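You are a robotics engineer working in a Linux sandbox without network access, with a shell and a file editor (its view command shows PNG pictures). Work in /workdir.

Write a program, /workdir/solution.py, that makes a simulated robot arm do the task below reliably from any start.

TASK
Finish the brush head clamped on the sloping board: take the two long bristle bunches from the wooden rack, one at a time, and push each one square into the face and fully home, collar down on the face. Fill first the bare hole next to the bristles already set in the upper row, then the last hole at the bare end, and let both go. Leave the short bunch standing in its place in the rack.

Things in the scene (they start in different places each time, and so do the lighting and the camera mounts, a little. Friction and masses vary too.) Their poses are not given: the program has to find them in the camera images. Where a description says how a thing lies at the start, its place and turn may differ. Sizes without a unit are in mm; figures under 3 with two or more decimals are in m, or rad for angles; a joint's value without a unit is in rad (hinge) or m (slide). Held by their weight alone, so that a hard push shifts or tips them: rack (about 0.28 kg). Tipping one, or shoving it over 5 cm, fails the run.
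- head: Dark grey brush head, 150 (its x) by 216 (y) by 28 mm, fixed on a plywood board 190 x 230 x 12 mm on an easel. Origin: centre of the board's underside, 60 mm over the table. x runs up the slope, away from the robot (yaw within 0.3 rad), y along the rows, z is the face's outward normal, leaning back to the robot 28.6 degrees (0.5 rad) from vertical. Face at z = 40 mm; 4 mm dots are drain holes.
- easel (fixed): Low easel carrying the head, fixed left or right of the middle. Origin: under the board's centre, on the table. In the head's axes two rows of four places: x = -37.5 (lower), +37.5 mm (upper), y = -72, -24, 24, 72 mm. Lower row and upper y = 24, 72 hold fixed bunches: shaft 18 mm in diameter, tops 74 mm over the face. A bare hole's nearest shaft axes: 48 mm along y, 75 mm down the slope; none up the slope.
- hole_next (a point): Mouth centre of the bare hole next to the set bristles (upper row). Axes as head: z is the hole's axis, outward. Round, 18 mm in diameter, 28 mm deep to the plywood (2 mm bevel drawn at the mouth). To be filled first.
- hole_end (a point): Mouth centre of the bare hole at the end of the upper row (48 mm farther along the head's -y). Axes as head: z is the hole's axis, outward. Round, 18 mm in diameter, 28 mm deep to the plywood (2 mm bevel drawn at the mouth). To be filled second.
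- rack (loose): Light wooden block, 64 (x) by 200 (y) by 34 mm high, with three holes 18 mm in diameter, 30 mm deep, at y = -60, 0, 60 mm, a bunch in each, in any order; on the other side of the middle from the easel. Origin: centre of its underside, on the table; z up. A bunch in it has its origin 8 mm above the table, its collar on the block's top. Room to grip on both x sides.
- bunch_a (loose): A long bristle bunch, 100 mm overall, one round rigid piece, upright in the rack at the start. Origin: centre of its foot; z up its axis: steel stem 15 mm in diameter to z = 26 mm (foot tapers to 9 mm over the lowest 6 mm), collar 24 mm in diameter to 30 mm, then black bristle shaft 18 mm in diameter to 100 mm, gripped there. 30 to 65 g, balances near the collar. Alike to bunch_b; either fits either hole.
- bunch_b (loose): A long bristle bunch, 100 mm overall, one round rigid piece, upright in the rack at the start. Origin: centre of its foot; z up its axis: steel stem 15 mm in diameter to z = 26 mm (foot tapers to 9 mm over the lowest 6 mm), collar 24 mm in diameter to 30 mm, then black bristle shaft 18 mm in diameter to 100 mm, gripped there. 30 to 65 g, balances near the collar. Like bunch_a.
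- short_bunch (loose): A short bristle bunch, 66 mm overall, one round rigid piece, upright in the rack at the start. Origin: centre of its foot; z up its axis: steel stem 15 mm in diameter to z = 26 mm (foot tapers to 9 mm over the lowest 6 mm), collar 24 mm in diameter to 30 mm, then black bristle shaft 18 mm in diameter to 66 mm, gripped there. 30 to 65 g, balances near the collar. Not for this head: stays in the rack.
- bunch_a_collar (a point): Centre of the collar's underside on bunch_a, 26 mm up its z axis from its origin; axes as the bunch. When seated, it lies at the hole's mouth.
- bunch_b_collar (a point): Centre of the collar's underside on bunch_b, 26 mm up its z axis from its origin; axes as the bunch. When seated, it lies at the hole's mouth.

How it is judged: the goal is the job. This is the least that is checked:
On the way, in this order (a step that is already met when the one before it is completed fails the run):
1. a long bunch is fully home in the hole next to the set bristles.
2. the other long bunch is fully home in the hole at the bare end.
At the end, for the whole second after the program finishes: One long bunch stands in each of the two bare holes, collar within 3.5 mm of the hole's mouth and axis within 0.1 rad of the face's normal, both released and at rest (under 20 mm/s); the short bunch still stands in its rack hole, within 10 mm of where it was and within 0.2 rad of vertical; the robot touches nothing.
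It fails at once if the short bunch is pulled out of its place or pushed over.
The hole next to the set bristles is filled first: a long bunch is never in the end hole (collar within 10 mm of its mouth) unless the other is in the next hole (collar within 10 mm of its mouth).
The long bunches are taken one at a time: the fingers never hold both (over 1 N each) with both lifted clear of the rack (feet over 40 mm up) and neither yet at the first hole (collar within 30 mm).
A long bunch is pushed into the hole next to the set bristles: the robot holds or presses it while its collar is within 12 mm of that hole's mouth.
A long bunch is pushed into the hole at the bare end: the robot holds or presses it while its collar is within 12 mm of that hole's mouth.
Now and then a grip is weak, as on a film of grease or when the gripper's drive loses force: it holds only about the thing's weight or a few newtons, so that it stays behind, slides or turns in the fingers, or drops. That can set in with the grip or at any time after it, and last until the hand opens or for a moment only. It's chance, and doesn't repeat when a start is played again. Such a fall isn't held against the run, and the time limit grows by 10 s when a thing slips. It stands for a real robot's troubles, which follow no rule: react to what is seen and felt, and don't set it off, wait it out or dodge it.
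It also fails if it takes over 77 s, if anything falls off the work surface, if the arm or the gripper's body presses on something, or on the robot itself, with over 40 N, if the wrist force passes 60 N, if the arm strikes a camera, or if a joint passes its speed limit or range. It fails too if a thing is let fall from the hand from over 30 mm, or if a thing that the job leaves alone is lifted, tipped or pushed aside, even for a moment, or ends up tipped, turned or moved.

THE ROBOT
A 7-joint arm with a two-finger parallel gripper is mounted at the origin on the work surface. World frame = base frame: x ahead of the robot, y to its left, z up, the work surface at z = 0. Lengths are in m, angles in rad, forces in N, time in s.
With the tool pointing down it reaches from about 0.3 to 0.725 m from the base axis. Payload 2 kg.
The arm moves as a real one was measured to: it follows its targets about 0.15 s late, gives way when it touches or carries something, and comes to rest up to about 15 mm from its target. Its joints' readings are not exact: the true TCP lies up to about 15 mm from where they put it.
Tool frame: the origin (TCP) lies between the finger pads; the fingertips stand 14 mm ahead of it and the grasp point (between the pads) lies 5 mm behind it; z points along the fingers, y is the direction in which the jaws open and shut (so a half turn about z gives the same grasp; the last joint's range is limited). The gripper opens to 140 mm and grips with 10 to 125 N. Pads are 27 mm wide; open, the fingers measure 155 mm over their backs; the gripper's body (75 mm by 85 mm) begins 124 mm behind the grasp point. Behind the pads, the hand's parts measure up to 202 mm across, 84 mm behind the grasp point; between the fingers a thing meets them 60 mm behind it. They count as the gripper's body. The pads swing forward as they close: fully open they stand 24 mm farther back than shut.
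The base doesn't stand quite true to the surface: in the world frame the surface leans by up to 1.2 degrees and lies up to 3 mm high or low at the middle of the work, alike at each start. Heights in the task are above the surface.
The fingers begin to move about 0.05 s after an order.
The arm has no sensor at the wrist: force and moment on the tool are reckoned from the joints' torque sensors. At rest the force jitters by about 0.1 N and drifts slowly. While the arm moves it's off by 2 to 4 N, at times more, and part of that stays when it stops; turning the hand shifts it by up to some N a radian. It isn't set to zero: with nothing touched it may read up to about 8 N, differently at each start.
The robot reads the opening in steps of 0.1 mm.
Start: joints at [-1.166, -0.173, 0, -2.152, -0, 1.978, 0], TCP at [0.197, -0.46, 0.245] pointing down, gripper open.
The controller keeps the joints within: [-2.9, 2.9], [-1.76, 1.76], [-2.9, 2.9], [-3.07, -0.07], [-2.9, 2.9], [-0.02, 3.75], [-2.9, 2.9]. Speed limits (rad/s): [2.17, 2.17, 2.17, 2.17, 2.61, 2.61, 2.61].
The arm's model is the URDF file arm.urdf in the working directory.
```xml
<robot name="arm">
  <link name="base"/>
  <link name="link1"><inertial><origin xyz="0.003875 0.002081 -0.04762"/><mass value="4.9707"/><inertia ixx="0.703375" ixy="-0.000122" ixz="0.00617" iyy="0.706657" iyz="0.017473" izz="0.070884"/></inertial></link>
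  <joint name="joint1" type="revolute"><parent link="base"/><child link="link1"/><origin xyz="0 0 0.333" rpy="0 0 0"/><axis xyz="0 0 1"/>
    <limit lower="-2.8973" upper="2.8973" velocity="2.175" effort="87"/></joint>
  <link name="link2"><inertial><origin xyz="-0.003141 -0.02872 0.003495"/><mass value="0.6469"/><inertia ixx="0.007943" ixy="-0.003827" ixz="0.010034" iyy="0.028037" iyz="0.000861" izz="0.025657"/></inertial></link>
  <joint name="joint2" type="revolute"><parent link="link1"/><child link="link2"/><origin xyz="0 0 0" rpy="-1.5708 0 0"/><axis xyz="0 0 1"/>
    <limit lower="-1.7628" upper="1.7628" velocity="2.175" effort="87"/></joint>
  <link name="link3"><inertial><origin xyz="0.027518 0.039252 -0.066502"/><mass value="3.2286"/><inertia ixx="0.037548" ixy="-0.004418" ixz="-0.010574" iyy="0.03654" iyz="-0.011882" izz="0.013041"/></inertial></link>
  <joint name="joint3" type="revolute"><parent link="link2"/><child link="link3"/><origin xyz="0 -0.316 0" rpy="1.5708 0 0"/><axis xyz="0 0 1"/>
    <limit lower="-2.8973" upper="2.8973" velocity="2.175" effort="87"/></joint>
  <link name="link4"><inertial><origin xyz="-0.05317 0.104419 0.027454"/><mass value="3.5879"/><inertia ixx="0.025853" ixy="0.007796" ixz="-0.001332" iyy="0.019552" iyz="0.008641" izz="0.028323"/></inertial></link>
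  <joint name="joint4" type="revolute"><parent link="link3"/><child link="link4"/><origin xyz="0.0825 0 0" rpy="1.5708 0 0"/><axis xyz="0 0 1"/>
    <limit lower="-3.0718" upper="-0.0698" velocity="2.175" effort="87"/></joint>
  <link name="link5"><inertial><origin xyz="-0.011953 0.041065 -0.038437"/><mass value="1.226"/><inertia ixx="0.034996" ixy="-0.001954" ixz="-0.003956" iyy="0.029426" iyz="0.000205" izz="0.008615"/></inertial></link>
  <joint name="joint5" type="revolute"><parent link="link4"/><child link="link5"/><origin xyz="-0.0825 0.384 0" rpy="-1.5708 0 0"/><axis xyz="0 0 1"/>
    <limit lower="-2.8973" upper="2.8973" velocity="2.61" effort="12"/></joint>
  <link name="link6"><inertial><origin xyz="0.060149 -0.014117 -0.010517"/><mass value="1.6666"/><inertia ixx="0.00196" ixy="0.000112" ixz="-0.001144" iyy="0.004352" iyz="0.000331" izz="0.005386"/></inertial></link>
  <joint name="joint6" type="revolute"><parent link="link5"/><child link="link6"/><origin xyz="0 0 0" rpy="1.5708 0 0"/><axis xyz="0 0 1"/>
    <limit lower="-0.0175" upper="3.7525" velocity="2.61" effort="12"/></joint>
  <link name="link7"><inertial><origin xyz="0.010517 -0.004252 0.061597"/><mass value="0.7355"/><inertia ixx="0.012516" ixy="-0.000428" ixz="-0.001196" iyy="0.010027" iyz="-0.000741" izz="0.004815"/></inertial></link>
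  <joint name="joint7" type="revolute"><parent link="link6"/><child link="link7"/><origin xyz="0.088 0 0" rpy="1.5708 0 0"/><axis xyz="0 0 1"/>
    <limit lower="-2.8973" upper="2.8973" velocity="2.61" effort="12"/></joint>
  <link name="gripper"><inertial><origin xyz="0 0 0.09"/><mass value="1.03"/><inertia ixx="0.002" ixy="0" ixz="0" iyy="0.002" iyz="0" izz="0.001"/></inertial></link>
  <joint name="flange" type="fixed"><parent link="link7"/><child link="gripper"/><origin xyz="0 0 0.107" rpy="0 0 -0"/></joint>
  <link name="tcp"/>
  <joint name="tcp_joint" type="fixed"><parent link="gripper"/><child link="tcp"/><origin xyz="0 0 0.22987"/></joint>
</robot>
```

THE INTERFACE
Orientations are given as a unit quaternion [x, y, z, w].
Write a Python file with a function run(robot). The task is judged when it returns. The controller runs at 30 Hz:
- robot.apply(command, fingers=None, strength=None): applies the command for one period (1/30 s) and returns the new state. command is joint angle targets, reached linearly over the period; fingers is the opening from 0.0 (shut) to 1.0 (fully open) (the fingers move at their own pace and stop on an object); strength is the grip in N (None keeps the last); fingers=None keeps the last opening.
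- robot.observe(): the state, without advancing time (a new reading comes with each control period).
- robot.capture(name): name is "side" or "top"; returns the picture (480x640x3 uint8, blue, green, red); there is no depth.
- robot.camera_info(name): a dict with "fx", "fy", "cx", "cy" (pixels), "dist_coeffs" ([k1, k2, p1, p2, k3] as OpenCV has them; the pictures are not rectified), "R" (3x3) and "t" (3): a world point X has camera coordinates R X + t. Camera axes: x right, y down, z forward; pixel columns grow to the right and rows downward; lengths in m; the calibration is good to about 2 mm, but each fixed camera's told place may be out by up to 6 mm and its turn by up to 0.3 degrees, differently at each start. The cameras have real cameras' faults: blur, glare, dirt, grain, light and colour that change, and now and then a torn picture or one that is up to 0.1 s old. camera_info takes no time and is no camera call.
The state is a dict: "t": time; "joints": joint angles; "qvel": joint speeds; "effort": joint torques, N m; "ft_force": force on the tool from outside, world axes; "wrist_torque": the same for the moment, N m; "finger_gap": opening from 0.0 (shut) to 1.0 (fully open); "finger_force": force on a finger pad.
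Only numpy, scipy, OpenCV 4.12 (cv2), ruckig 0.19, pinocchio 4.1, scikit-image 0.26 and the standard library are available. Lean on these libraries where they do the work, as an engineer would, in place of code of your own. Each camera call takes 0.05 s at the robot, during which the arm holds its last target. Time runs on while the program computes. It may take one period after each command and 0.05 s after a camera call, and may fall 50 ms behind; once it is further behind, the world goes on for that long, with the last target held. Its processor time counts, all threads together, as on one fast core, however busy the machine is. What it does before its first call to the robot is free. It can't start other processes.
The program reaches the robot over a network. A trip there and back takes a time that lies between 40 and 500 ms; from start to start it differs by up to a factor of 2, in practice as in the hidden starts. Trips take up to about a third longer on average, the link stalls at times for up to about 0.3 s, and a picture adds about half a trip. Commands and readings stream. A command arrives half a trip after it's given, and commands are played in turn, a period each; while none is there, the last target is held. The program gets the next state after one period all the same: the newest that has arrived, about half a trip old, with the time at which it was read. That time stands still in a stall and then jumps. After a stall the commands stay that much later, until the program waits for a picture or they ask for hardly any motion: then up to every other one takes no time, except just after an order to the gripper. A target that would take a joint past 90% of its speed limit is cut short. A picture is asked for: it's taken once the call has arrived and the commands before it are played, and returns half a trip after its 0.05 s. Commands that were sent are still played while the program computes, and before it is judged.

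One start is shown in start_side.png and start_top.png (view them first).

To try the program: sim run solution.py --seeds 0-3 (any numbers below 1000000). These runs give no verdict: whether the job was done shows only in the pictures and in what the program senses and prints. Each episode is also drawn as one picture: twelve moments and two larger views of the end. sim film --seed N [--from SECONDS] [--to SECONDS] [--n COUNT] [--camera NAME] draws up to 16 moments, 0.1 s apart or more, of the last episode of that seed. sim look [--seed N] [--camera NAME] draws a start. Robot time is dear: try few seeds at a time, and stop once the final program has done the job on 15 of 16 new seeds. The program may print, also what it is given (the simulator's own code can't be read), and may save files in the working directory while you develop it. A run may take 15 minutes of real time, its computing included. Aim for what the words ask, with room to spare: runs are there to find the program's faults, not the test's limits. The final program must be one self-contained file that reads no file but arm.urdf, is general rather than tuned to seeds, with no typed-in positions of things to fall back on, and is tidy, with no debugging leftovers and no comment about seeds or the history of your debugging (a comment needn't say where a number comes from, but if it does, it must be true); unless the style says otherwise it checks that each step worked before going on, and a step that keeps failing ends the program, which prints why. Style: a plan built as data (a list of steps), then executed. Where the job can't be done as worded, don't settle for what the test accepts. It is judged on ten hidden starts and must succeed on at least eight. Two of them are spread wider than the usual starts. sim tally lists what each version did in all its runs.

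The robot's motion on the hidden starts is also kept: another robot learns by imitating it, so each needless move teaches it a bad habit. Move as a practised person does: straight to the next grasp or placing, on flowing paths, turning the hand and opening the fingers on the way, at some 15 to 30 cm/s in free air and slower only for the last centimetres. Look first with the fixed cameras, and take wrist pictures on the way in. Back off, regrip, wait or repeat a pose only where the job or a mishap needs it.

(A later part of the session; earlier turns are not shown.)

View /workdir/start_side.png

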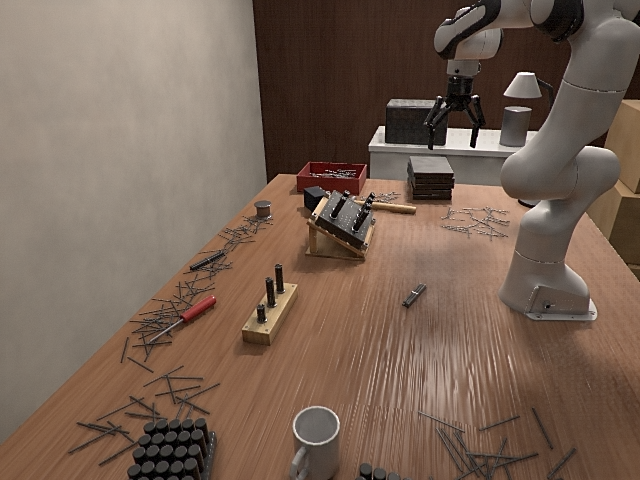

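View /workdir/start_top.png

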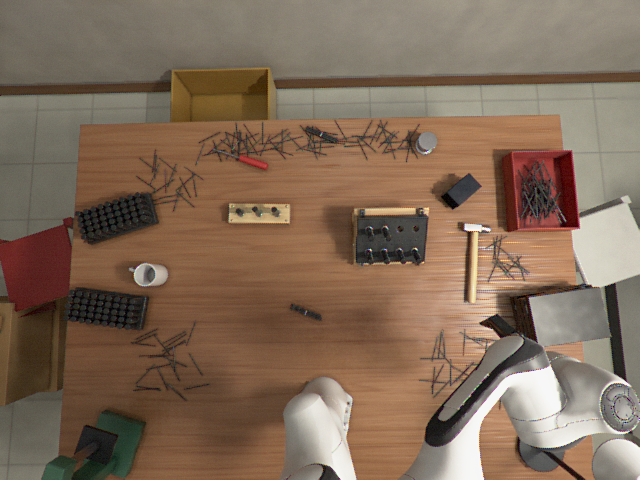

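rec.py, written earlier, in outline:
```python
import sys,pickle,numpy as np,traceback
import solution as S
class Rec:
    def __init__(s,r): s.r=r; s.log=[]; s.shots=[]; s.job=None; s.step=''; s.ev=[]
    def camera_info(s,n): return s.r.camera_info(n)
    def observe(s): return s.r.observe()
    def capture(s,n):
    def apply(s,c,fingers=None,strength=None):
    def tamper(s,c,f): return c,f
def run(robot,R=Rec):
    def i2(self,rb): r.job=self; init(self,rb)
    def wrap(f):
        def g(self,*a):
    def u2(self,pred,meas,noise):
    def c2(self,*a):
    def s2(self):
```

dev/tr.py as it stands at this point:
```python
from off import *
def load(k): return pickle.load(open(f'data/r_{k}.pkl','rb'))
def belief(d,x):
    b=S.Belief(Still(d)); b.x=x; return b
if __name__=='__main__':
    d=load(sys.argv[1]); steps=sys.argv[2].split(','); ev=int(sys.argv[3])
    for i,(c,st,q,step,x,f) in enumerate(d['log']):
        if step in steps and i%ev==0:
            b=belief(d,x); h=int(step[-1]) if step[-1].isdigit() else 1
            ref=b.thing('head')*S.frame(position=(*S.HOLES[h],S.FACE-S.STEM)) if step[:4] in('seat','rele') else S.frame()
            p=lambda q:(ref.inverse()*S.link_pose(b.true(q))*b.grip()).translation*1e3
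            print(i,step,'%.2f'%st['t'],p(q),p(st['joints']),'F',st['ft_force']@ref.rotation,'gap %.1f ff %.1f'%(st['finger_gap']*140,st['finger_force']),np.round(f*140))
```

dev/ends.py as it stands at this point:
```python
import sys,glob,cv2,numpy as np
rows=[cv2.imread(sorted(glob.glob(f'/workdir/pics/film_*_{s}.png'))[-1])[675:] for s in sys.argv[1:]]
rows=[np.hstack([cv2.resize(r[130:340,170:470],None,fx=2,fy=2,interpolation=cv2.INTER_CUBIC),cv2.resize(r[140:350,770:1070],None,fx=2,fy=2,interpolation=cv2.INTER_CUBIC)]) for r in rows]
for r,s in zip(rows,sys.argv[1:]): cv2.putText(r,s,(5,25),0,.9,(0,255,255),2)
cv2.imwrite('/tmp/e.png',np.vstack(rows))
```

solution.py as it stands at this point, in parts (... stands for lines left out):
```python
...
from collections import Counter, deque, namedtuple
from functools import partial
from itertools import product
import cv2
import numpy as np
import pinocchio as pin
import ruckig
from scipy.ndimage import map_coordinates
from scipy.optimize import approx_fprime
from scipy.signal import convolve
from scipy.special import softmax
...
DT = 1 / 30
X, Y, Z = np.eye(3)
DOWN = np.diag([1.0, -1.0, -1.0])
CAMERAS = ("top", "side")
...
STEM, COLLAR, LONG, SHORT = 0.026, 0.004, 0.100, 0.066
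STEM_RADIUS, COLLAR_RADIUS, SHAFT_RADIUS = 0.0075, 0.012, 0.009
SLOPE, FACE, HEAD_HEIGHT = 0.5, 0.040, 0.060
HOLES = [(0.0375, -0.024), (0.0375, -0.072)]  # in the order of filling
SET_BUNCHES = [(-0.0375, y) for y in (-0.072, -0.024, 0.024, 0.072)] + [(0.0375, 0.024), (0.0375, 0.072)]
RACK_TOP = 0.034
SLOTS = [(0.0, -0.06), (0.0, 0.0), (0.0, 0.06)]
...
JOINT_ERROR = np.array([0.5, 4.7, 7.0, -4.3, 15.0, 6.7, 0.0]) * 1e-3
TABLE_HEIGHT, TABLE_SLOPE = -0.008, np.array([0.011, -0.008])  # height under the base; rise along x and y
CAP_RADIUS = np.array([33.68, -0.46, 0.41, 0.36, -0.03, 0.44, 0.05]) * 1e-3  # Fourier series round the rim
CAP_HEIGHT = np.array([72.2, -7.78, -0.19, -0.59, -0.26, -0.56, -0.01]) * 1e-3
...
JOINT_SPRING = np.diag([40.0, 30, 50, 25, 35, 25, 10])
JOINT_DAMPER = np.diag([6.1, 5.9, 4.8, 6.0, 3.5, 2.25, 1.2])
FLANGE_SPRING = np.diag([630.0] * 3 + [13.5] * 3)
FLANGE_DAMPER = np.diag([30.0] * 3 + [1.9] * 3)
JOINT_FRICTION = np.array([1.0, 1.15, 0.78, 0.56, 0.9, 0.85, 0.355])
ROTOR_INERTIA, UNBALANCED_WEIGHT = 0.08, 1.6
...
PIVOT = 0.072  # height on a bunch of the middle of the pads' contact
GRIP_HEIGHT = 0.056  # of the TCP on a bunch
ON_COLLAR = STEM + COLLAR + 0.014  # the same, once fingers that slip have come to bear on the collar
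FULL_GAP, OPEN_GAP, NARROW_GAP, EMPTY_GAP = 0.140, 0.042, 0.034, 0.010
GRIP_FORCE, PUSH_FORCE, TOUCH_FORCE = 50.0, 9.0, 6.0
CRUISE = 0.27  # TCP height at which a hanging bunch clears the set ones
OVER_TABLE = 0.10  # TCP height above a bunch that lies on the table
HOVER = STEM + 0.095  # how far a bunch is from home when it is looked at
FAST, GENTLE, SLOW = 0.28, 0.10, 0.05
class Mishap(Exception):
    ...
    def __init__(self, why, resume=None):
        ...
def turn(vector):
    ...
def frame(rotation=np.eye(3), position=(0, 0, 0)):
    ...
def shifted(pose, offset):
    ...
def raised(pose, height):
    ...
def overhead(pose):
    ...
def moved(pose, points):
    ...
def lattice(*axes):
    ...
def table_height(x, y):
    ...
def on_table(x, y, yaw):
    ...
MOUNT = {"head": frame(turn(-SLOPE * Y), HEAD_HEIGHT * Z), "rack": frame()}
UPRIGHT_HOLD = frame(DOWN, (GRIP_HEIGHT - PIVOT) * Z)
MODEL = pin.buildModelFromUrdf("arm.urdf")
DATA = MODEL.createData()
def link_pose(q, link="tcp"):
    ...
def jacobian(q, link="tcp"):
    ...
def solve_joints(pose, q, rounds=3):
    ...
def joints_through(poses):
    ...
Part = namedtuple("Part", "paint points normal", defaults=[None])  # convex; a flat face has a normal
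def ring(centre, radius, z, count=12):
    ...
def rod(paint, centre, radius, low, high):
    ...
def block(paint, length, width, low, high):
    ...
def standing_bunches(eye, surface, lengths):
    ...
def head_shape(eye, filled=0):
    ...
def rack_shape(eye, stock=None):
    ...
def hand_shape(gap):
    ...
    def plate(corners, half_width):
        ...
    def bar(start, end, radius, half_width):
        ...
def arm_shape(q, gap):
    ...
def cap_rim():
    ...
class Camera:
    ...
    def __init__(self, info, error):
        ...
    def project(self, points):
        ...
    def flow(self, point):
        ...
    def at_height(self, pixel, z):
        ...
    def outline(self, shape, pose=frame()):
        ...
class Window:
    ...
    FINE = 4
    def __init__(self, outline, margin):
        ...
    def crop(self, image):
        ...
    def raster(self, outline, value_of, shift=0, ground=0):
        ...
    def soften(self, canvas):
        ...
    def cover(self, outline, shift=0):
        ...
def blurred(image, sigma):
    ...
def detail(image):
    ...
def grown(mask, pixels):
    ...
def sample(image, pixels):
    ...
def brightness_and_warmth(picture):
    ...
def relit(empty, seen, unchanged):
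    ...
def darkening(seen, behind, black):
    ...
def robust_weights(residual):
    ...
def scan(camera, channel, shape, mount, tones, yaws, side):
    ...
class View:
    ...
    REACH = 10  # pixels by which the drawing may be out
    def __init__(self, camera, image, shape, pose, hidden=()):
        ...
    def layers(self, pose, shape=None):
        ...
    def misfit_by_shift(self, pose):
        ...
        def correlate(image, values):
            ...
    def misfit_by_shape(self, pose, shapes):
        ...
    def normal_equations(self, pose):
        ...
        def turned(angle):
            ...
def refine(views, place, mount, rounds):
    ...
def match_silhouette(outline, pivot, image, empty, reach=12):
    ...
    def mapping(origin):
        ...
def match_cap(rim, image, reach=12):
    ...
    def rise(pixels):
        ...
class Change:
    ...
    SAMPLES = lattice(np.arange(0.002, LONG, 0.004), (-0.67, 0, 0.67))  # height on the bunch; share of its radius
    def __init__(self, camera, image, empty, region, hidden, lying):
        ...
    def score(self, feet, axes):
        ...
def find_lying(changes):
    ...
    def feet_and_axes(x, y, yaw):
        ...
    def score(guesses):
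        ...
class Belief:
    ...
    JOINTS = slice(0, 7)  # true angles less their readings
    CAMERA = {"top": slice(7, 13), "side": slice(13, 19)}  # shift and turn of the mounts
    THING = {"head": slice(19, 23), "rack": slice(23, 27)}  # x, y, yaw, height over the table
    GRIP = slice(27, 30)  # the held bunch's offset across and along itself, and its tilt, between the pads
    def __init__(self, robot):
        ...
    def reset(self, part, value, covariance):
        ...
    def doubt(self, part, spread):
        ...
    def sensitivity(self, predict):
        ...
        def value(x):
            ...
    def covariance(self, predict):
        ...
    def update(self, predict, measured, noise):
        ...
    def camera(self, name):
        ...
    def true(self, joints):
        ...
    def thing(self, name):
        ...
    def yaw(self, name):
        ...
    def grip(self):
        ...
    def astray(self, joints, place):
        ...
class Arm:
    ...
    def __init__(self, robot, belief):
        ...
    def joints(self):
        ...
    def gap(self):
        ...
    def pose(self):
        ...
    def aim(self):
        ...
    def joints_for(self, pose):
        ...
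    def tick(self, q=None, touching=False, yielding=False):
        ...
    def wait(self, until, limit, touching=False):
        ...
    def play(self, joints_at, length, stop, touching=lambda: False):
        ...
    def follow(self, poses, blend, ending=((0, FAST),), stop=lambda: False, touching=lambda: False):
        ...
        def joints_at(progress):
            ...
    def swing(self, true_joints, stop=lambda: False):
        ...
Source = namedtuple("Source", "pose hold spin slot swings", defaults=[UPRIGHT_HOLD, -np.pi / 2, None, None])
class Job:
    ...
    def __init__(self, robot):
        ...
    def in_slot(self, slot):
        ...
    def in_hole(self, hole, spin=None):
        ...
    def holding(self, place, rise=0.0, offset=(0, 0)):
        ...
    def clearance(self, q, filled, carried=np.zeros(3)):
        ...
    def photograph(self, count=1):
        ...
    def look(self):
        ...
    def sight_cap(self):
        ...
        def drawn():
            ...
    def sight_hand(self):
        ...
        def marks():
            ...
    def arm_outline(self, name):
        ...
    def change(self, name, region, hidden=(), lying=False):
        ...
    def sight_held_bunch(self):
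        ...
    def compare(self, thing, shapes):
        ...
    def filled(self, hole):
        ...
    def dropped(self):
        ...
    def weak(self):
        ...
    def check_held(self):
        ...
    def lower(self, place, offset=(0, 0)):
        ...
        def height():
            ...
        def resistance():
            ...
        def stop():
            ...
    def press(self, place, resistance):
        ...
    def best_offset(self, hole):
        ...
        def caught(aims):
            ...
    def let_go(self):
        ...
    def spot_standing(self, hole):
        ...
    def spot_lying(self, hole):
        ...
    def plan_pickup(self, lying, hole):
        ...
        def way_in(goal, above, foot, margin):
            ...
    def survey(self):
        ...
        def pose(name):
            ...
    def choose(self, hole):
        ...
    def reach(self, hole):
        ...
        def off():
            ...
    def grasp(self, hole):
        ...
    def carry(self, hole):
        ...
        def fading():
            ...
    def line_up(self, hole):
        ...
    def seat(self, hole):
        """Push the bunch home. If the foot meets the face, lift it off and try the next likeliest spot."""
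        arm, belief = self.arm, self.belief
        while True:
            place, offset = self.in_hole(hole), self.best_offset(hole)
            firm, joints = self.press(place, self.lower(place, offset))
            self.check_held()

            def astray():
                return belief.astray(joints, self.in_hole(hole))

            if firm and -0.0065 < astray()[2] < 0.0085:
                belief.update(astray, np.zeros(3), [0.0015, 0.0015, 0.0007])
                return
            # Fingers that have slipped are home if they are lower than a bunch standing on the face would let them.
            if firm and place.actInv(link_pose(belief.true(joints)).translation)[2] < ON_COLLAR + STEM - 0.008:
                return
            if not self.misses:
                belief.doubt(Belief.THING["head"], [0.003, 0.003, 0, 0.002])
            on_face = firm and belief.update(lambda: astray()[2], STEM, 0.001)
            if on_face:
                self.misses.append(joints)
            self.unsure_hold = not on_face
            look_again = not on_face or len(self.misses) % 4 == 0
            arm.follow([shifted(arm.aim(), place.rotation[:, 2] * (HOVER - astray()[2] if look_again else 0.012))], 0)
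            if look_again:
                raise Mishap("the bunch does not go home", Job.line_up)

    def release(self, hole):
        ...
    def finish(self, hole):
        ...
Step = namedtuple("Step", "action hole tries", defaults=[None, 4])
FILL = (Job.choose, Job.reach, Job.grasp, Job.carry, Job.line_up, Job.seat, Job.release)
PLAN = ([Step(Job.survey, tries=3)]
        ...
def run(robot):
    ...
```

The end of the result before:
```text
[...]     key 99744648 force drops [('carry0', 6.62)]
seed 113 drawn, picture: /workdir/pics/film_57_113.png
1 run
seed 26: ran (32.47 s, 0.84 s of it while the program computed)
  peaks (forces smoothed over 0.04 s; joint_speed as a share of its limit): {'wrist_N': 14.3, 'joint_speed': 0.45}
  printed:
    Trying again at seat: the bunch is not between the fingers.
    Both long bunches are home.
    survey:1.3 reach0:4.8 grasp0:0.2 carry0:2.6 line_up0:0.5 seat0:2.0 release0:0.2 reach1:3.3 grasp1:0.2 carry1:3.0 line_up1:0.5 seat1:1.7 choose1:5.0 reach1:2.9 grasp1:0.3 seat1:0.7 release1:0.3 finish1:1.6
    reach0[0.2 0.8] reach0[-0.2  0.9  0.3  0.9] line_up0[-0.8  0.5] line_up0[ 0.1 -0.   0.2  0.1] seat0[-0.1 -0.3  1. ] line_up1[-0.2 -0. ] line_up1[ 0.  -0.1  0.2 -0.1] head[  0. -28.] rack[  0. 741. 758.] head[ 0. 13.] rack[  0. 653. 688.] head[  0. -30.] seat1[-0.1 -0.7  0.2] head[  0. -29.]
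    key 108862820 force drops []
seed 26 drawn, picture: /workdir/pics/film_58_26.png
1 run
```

```bash
cd /workdir && cat > inj4.py <<'E'
# development only: fingers all but loose on the shaft through both insertions
import sys; sys.dont_write_bytecode=True; sys.path.insert(0,'/workdir')
import rec, numpy as np, solution as S
class Inj(rec.Rec):
    on=False
    def tamper(s,c,f):
        j=s.job
        if s.step in('seat0','seat1') and j.belief.astray(j.arm.q,j.in_hole(int(s.step[-1])))[2]<.018: s.on=True
        if f>0: s.on=False
        return c,((18.05 if s.step=='seat0' else 18.5)/140 if s.on else f)
def run(robot): rec.run(robot,Inj)
E
sim run inj4.py --seeds 113-113 | tee /tmp/o; k=$(grep -o 'key [0-9]*' /tmp/o | cut -d' ' -f2); cd dev; OMP_NUM_THREADS=1 python tr.py $k seat0,seat1,release0 4
```

```text
seed 113: ran (26.6 s, 0.8 s of it while the program computed)
  peaks (forces smoothed over 0.04 s; joint_speed as a share of its limit): {'wrist_N': 28.27, 'joint_speed': 0.57}
  printed:
    Trying again at carry: the grip faded.
    Both long bunches are home.
    survey:1.3 reach0:4.9 grasp0:0.2 carry0:2.5 line_up0:0.4 seat0:2.6 release0:0.2 reach1:3.2 grasp1:0.2 carry1:2.0 reach1:0.2 grasp1:0.2 carry1:2.8 line_up1:0.5 seat1:2.5 release1:0.2 finish1:1.3
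    reach0[-0.9 -2.8] reach0[-0.1  0.8 -0.2  0.8] line_up0[-0.6 -0.1] line_up0[ 0.2 -0.2 -0.  -0.4] line_up1[-0.1  0.3] line_up1[ 0.2 -0.6  0.3 -0.5] head[   0. -110.] head[  0. -75.]
    key 99744648 force drops [('carry1', 15.81)]
seed 113 drawn, picture: /workdir/pics/film_59_113.png
1 run
220 seat0 9.37 [ -0.1   0.4 120.9] [ -1.   -0.4 120.1] F [-0.5  1.  -0.7] gap 16.7 ff 48.5 0.0
224 seat0 9.51 [ -0.1   0.4 114.6] [ -1.1  -0.3 120.1] F [-0.4  1.1 -0.5] gap 16.7 ff 48.5 0.0
228 seat0 9.64 [-0.   0.2 94.7] [ -2.    1.  115.8] F [-1.5  0.4  2.8] gap 16.7 ff 48.5 0.0
232 seat0 9.78 [-0.   0.  68.4] [-1.1  1.2 95.9] F [-2.  -1.   0.7] gap 16.7 ff 48.5 0.0
236 seat0 9.91 [-0.   0.  49.3] [-0.9  2.  66.8] F [-1.2  1.3 -1.8] gap 16.7 ff 48.5 0.0
240 seat0 10.04 [ 0.   0.  37.5] [-1.8  1.5 45.8] F [-0.7 -0.9 -0.5] gap 16.7 ff 48.5 0.0
244 seat0 10.17 [ 0.  0. 30.] [-1.1  0.6 35.3] F [-2.3  0.2  0.3] gap 16.7 ff 48.5 0.0
248 seat0 10.31 [ 0.   0.  23.3] [ 0.3 -0.  28.4] F [-1.6  1.   0.4] gap 16.7 ff 48.5 0.0
252 seat0 10.44 [ 0.   0.  16.6] [ 0.3 -0.  22. ] F [-1.4  1.  -0.2] gap 16.7 ff 48.5 18.0
256 seat0 10.57 [ 0.  0. 10.] [-0.1  0.1 15.1] F [-1.3  0.4  0.6] gap 18.1 ff 0.1 18.0
260 seat0 10.71 [0.  0.  4.3] [-0.2  0.   8.3] F [-1.2 -0.6  1.2] gap 18.1 ff 0.2 18.0
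264 seat0 10.84 [0. 0. 1.] [-0.2 -0.1  2.4] F [-2.  -0.6  0.6] gap 18.1 ff 0.2 18.0
268 seat0 10.97 [0. 0. 0.] [-0.1 -0.2 -1.1] F [-1.4 -0.2  1. ] gap 18.1 ff 0.2 18.0
272 seat0 11.11 [ 0.  0. -1.] [-0.  -0.5 -1.9] F [-1.3  0.5  1.9] gap 18.1 ff 0.1 18.0
276 seat0 11.24 [ 0.   0.  -1.7] [-0.3 -0.2 -2.3] F [-0.5  0.4  2.5] gap 18.1 ff 0.0 18.0
280 seat0 11.38 [ 0.   0.  -3.5] [-2.3  1.9 -6. ] F [-1.6 -0.3  3.7] gap 18.1 ff 1.1 18.0
284 seat0 11.51 [ 0.   0.  -6.5] [-2.5  2.3 -8.8] F [-1.  -0.6  4.8] gap 18.1 ff 2.0 18.0
288 seat0 11.64 [ 0.   0.  -9.2] [ -2.6   2.7 -11.4] F [-0.6 -0.6  6. ] gap 18.1 ff 2.3 18.0
292 seat0 11.78 [  0.    0.  -11.5] [ -2.3   2.8 -12.4] F [-6.7  1.6 25.9] gap 18.1 ff 12.8 18.0
296 seat0 11.91 [  0.    0.  -11.8] [ -2.1   2.9 -12.4] F [-7.1  1.3 28. ] gap 18.1 ff 13.5 18.0
300 release0 12.04 [  0.    0.  -11.8] [ -1.4   1.9 -12.1] F [-2.8 -0.3  4.4] gap 22.1 ff 1.6 42.0
568 seat1 21.36 [  0.1  -0.1 121. ] [ -1.9  -0.5 119.6] F [-1.6  0.4 -0.9] gap 16.7 ff 48.5 0.0
572 seat1 21.50 [  0.   -0.1 114.6] [ -1.9  -0.5 119.5] F [-1.4  0.7 -0.6] gap 16.7 ff 48.5 0.0
576 seat1 21.63 [ 0.  -0.1 94.7] [ -2.1   0.4 114.8] F [-2.7  0.6  2. ] gap 16.7 ff 48.5 0.0
580 seat1 21.77 [ 0.  -0.  68.4] [-0.8  0.5 94.9] F [-1.8  0.1  2.4] gap 16.7 ff 48.5 0.0
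584 seat1 21.90 [ 0.  -0.  49.3] [-0.6  1.5 65.9] F [-1.9  0.8  0.5] gap 16.7 ff 48.5 0.0
588 seat1 22.03 [ 0.   0.  37.5] [-1.3  1.  45.5] F [-2.4  0.1 -0.8] gap 16.7 ff 48.5 0.0
592 seat1 22.17 [ 0.  0. 30.] [-0.6  0.1 34.9] F [-1.6  0.3  1.3] gap 16.7 ff 48.5 0.0
596 seat1 22.30 [ 0.   0.  23.3] [ 0.4 -0.3 28.5] F [-1.7 -0.7  0.8] gap 16.7 ff 48.5 0.0
600 seat1 22.43 [ 0.   0.  16.6] [ 0.2 -0.2 22. ] F [-1.4 -0.3  0. ] gap 16.7 ff 48.5 18.0
604 seat1 22.57 [ 0.  0. 10.] [-0.1 -0.  15. ] F [-1.  -0.2  0.6] gap 18.5 ff 0.3 18.0
608 seat1 22.70 [0.  0.  4.3] [-0.2 -0.1  8.2] F [-0.4 -0.4 -0.3] gap 18.5 ff 0.2 18.0
612 seat1 22.83 [0. 0. 1.] [ 0.  -0.4  2.5] F [-0.8  1.2  1.7] gap 18.5 ff 0.2 18.0
616 seat1 22.97 [0. 0. 0.] [ 0.1 -0.7 -0.7] F [-1.7  0.8  1.3] gap 18.5 ff 0.2 18.0
620 seat1 23.10 [ 0.   0.  -0.7] [ 0.1 -0.8 -1.4] F [-2.1 -0.1  1.4] gap 18.5 ff 0.2 18.0
624 seat1 23.23 [ 0.   0.  -1.3] [-0.2 -0.3 -1.9] F [-1.5 -0.5  1.8] gap 18.5 ff 0.0 18.0
628 seat1 23.37 [ 0.   0.  -3.4] [-2.7  2.8 -6.6] F [-0.2 -1.9  3.9] gap 18.5 ff 0.9 18.0
632 seat1 23.50 [ 0.   0.  -7.3] [ -2.9   3.6 -10.2] F [-0.9 -1.6  3.3] gap 18.5 ff 1.6 18.0
636 seat1 23.63 [  0.    0.  -10.4] [ -2.5   3.6 -11.7] F [-6.5  2.7 20.4] gap 18.5 ff 9.8 18.0
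640 seat1 23.77 [  0.    0.  -11.1] [ -2.3   3.8 -11.8] F [-7.   1.9 23.1] gap 18.5 ff 11.2 18.0
```

```bash
cd /workdir && python - <<'E'
s=open('solution.py').read()
a="            # Fingers that have slipped are home if they are lower than a bunch standing on the face would let them.\n"
assert a in s
s=s.replace(a,"            # Fingers that have slipped can only come this low if the stem is in the hole.\n")
open('solution.py','w').write(s)
E
awk 'length>120{print FILENAME": "FNR": "length}' solution.py; sim run solution.py --seeds 200-203 | grep -v drawn;  sim run solution.py --seeds 204-207 | grep -v drawn; python dev/ends.py 200 201 202 203; cp /tmp/e.png /tmp/e1.png; python dev/ends.py 204 205 206 207
```

View /tmp/e1.png

View /tmp/e.png

```text
seed 200: ran (29.94 s, 1.14 s of it while the program computed)
  peaks (forces smoothed over 0.04 s; joint_speed as a share of its limit): {'wrist_N': 16.9, 'joint_speed': 0.52}
  printed:
    Trying again at carry: the grip faded.
    Both long bunches are home.
seed 201: ran (30.82 s, 0.68 s of it while the program computed)
  peaks (forces smoothed over 0.04 s; joint_speed as a share of its limit): {'wrist_N': 15.96, 'joint_speed': 0.51}
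  printed:
    Trying again at carry: the grip faded.
    Trying again at carry: the grip faded.
    Both long bunches are home.
seed 202: ran (25.13 s, 0.83 s of it while the program computed)
  peaks (forces smoothed over 0.04 s; joint_speed as a share of its limit): {'wrist_N': 13.69, 'joint_speed': 0.48}
  printed:
    Both long bunches are home.
seed 203: ran (28.77 s, 0.72 s of it while the program computed)
  peaks (forces smoothed over 0.04 s; joint_speed as a share of its limit): {'wrist_N': 17.67, 'joint_speed': 0.55}
  printed:
    Trying again at carry: the grip faded.
    Both long bunches are home.
4 run
seed 204: ran (23.72 s, 1.01 s of it while the program computed)
  peaks (forces smoothed over 0.04 s; joint_speed as a share of its limit): {'wrist_N': 15.47, 'joint_speed': 0.52}
  printed:
    Both long bunches are home.
seed 205: ran (24.9 s, 0.65 s of it while the program computed)
  peaks (forces smoothed over 0.04 s; joint_speed as a share of its limit): {'wrist_N': 16.14, 'joint_speed': 0.39}
  printed:
    Both long bunches are home.
seed 206: ran (24.52 s, 0.88 s of it while the program computed)
  peaks (forces smoothed over 0.04 s; joint_speed as a share of its limit): {'wrist_N': 15.5, 'joint_speed': 0.48}
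  printed:
    Both long bunches are home.
seed 207: ran (23.56 s, 0.93 s of it while the program computed)
  peaks (forces smoothed over 0.04 s; joint_speed as a share of its limit): {'wrist_N': 13.68, 'joint_speed': 0.5}
  printed:
    Both long bunches are home.
4 run
```

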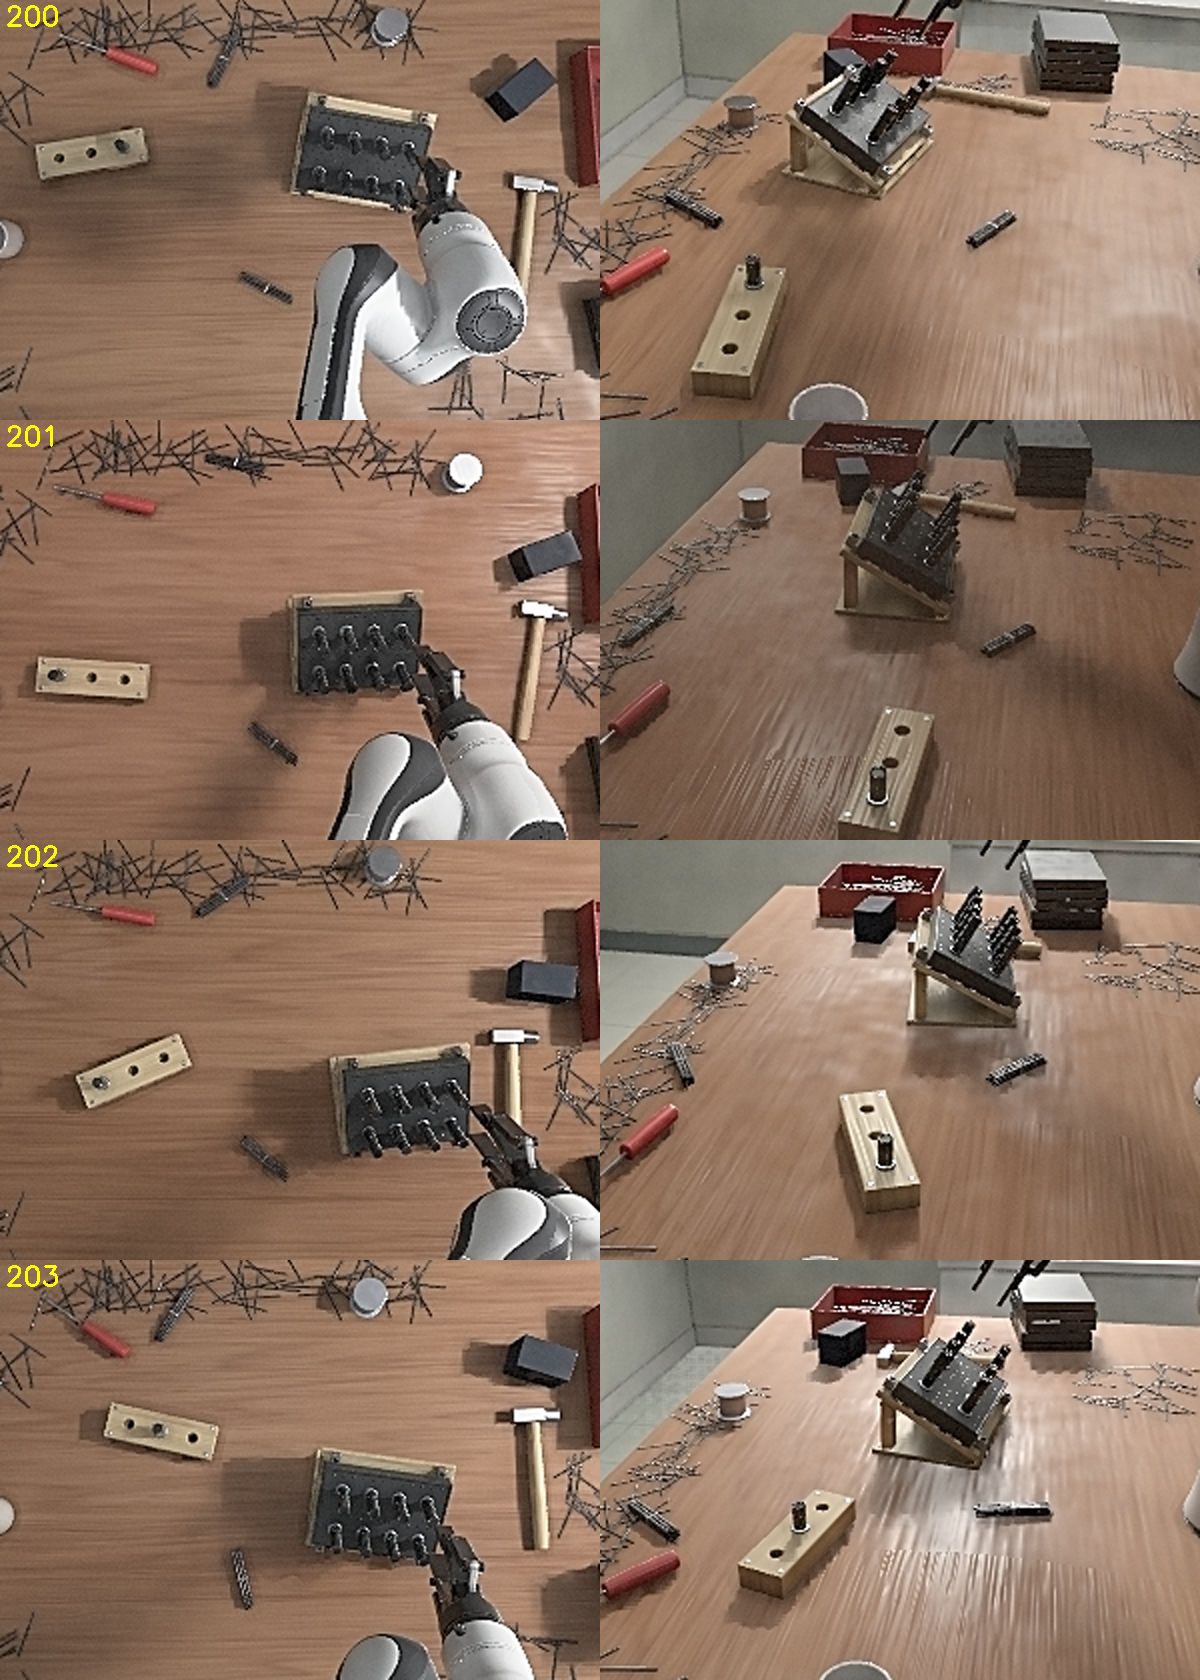

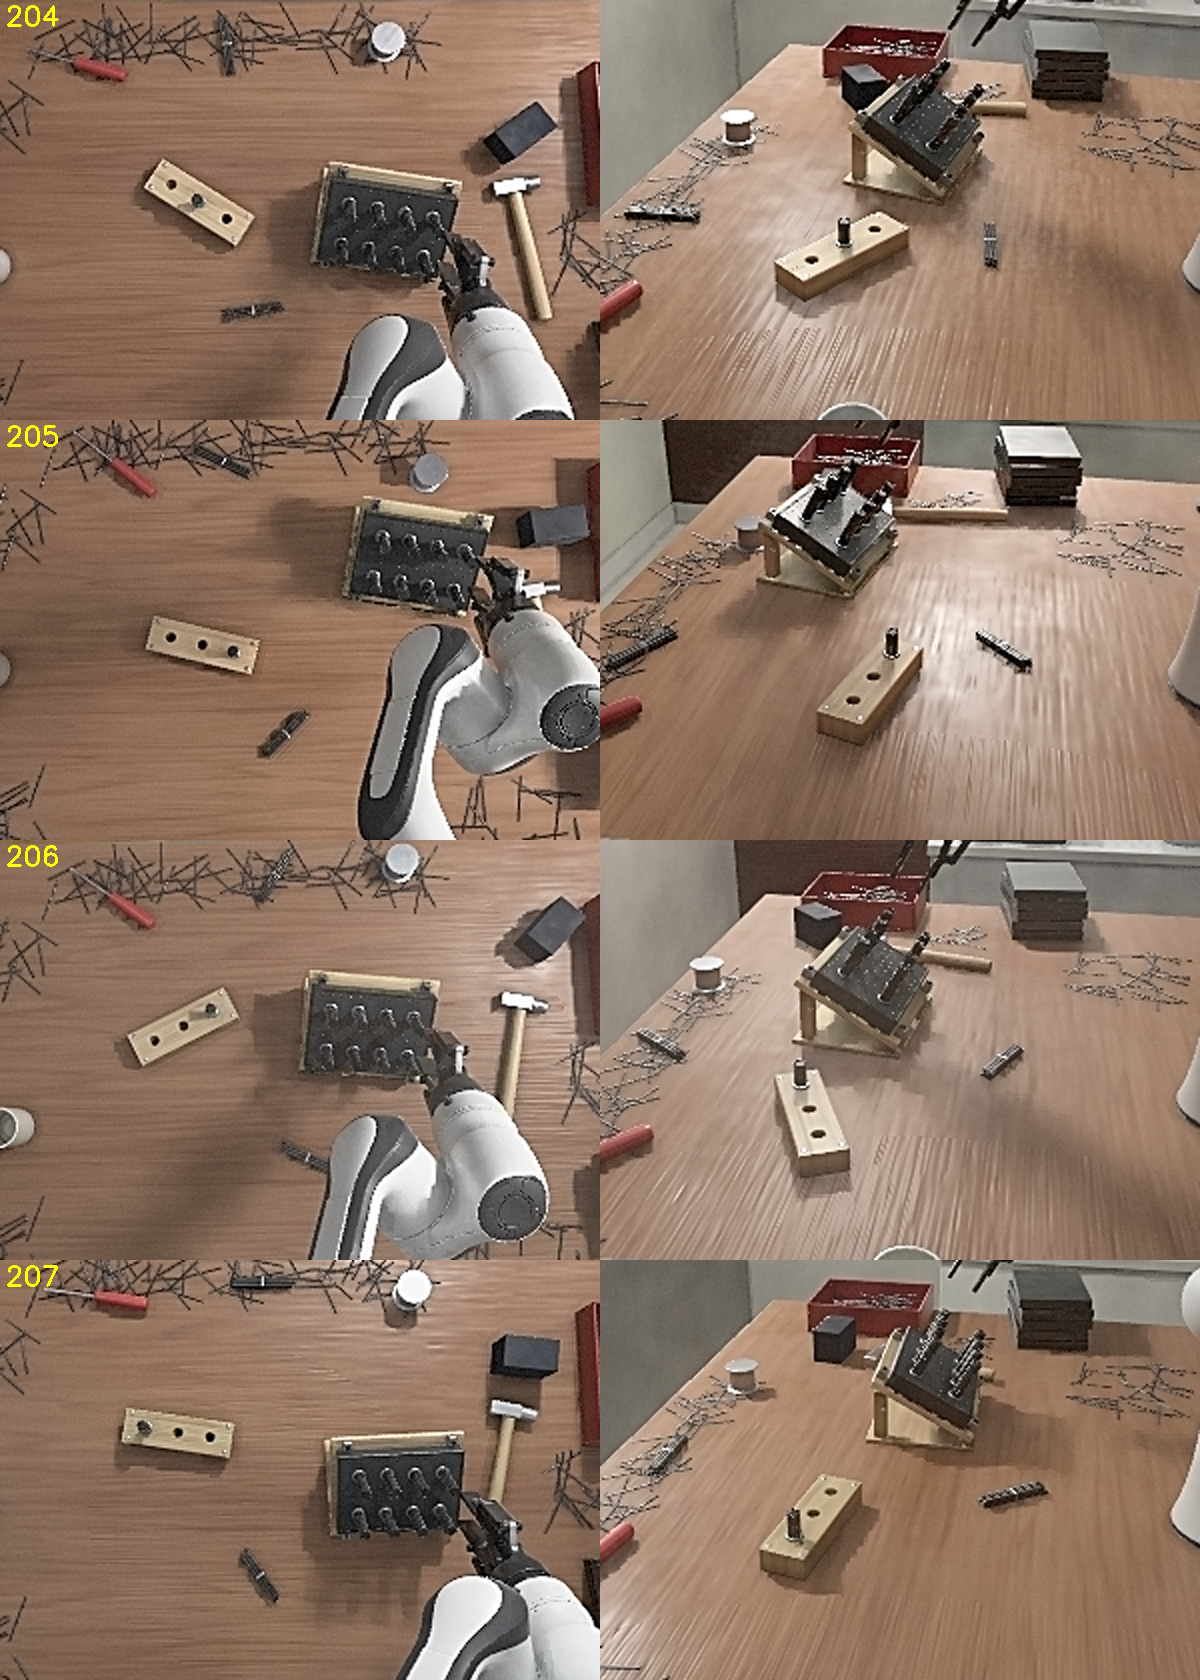

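```bash
cd /workdir && sim run solution.py --seeds 208-211 | grep -v drawn;  sim run solution.py --seeds 212-215 | grep -v drawn; python dev/ends.py 208 209 210 211; cp /tmp/e.png /tmp/e1.png; python dev/ends.py 212 213 214 215; sim tally | tail -5
```

View /tmp/e1.png

View /tmp/e.png

```text
seed 208: ran (25.27 s, 0.65 s of it while the program computed)
  peaks (forces smoothed over 0.04 s; joint_speed as a share of its limit): {'wrist_N': 15.13, 'joint_speed': 0.55}
  printed:
    Both long bunches are home.
seed 209: ran (23.55 s, 0.93 s of it while the program computed)
  peaks (forces smoothed over 0.04 s; joint_speed as a share of its limit): {'wrist_N': 14.05, 'joint_speed': 0.52}
  printed:
    Both long bunches are home.
seed 210: ran (25.05 s, 0.88 s of it while the program computed)
  peaks (forces smoothed over 0.04 s; joint_speed as a share of its limit): {'wrist_N': 15.54, 'joint_speed': 0.56}
  printed:
    Both long bunches are home.
seed 211: ran (26.39 s, 0.56 s of it while the program computed)
  peaks (forces smoothed over 0.04 s; joint_speed as a share of its limit): {'wrist_N': 14.97, 'joint_speed': 0.44}
  printed:
    Both long bunches are home.
4 run
seed 212: ran (21.8 s, 1.02 s of it while the program computed)
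  peaks (forces smoothed over 0.04 s; joint_speed as a share of its limit): {'wrist_N': 17.81, 'joint_speed': 0.55}
  printed:
    Both long bunches are home.
seed 213: ran (24.6 s, 0.61 s of it while the program computed)
  peaks (forces smoothed over 0.04 s; joint_speed as a share of its limit): {'wrist_N': 14.85, 'joint_speed': 0.52}
  printed:
    Trying again at carry: the grip faded.
    Both long bunches are home.
seed 214: ran (27.52 s, 0.73 s of it while the program computed)
  peaks (forces smoothed over 0.04 s; joint_speed as a share of its limit): {'wrist_N': 14.64, 'joint_speed': 0.63}
  printed:
    Both long bunches are home.
seed 215: ran (27.07 s, 0.92 s of it while the program computed)
  peaks (forces smoothed over 0.04 s; joint_speed as a share of its limit): {'wrist_N': 14.73, 'joint_speed': 0.55}
  printed:
    Trying again at carry: the grip faded.
    Both long bunches are home.
4 run
version 10, inj2.py: 2 runs, on seeds 22-23; peak wrist force 15 N, highest fall 0 mm, largest shift of a thing to be left alone 0 mm
version 11, solution.py: 16 runs, on seeds 100-115; peak wrist force 18 N, highest fall 0 mm, largest shift of a thing to be left alone 0 mm
version 12, inj3.py: 2 runs, on seeds 26,113; peak wrist force 16 N, highest fall 3 mm, largest shift of a thing to be left alone 0 mm
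version 13, inj4.py: 1 runs, on seeds 113; peak wrist force 28 N, highest fall 0 mm, largest shift of a thing to be left alone 0 mm
version 14, solution.py as it stands: 16 runs, on seeds 200-215; peak wrist force 18 N, highest fall 0 mm, largest shift of a thing to be left alone 0 mm
```

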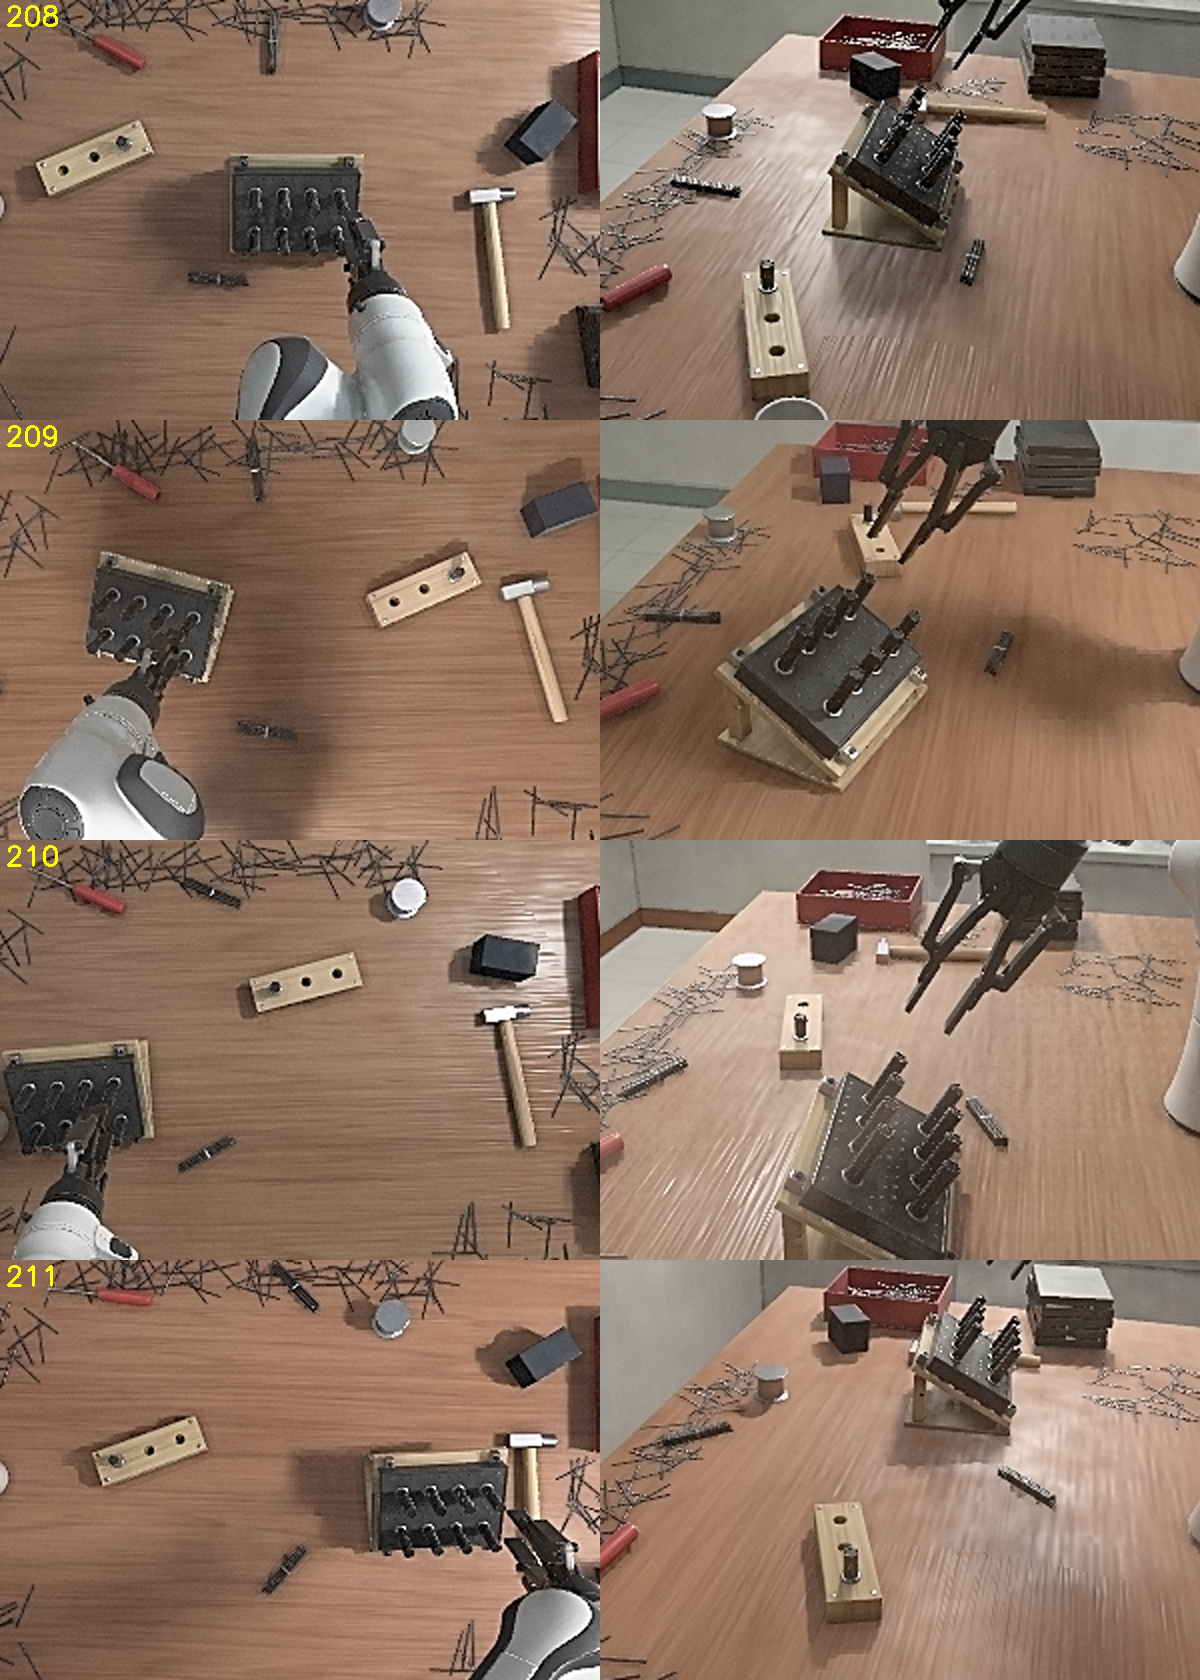

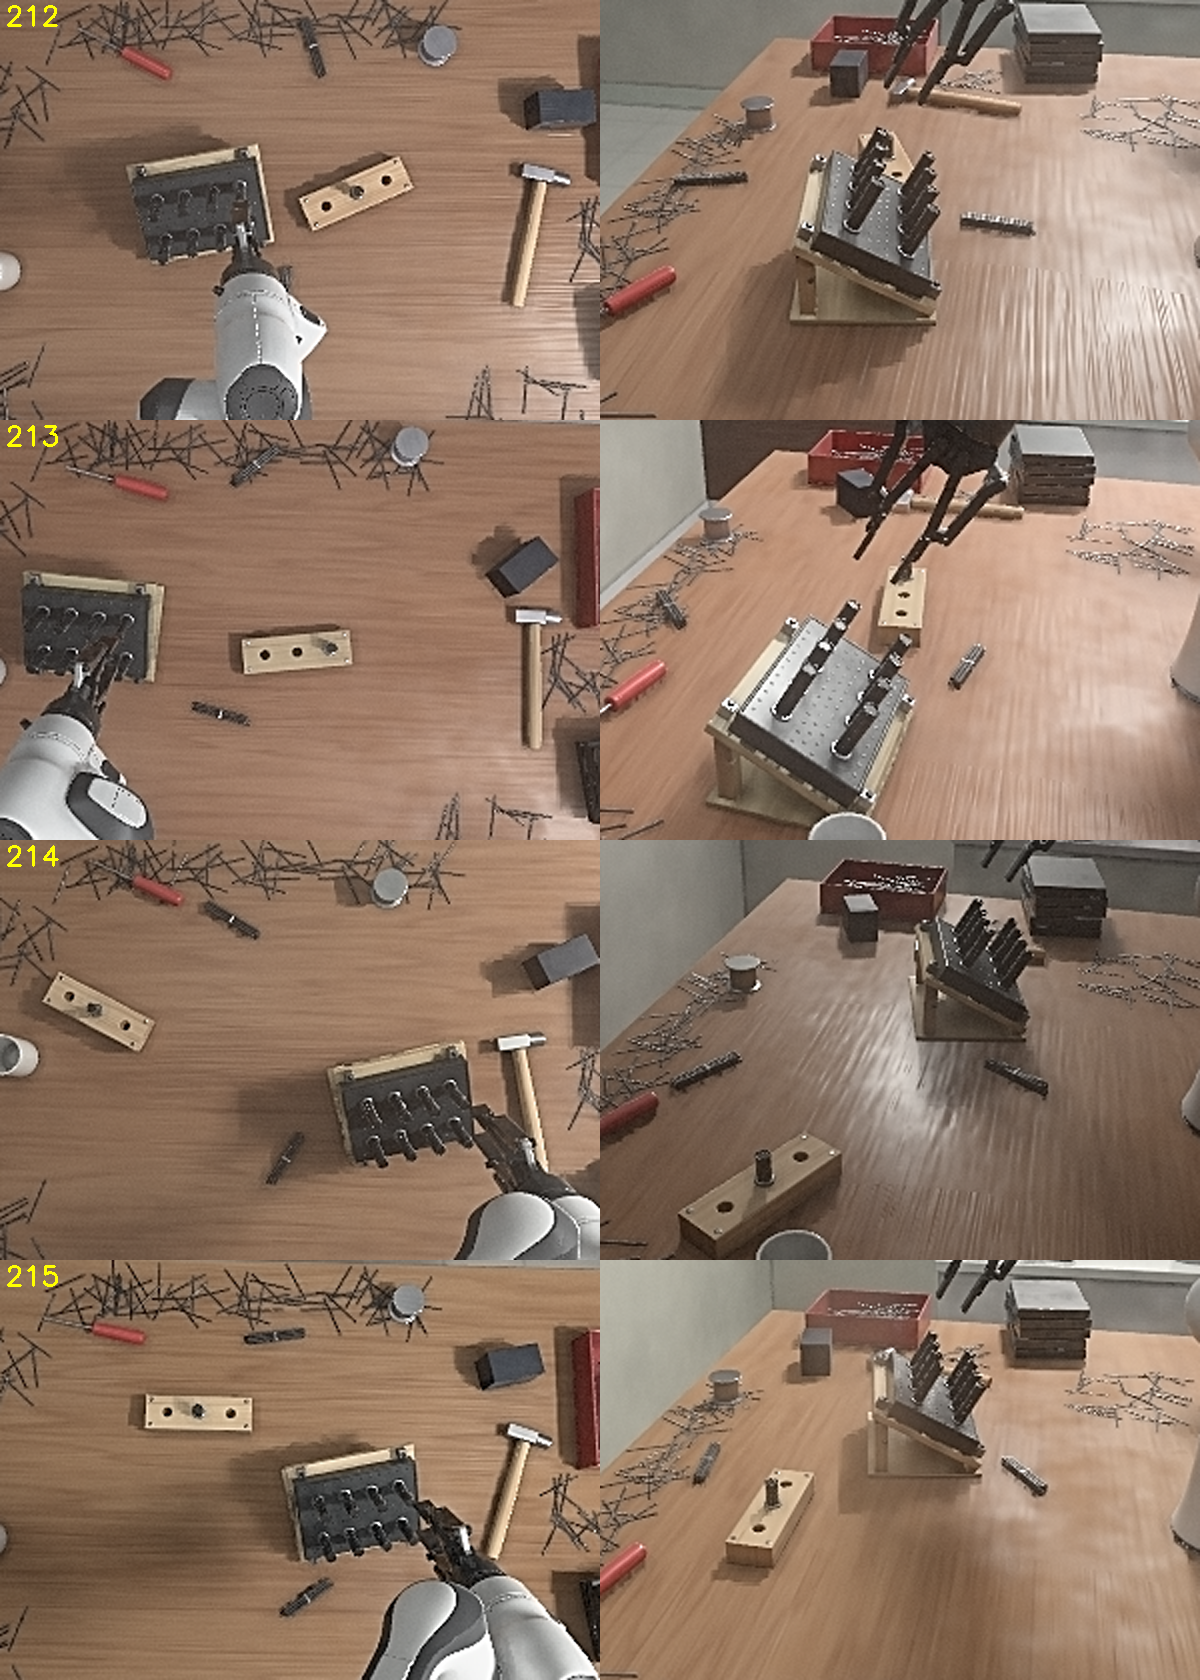

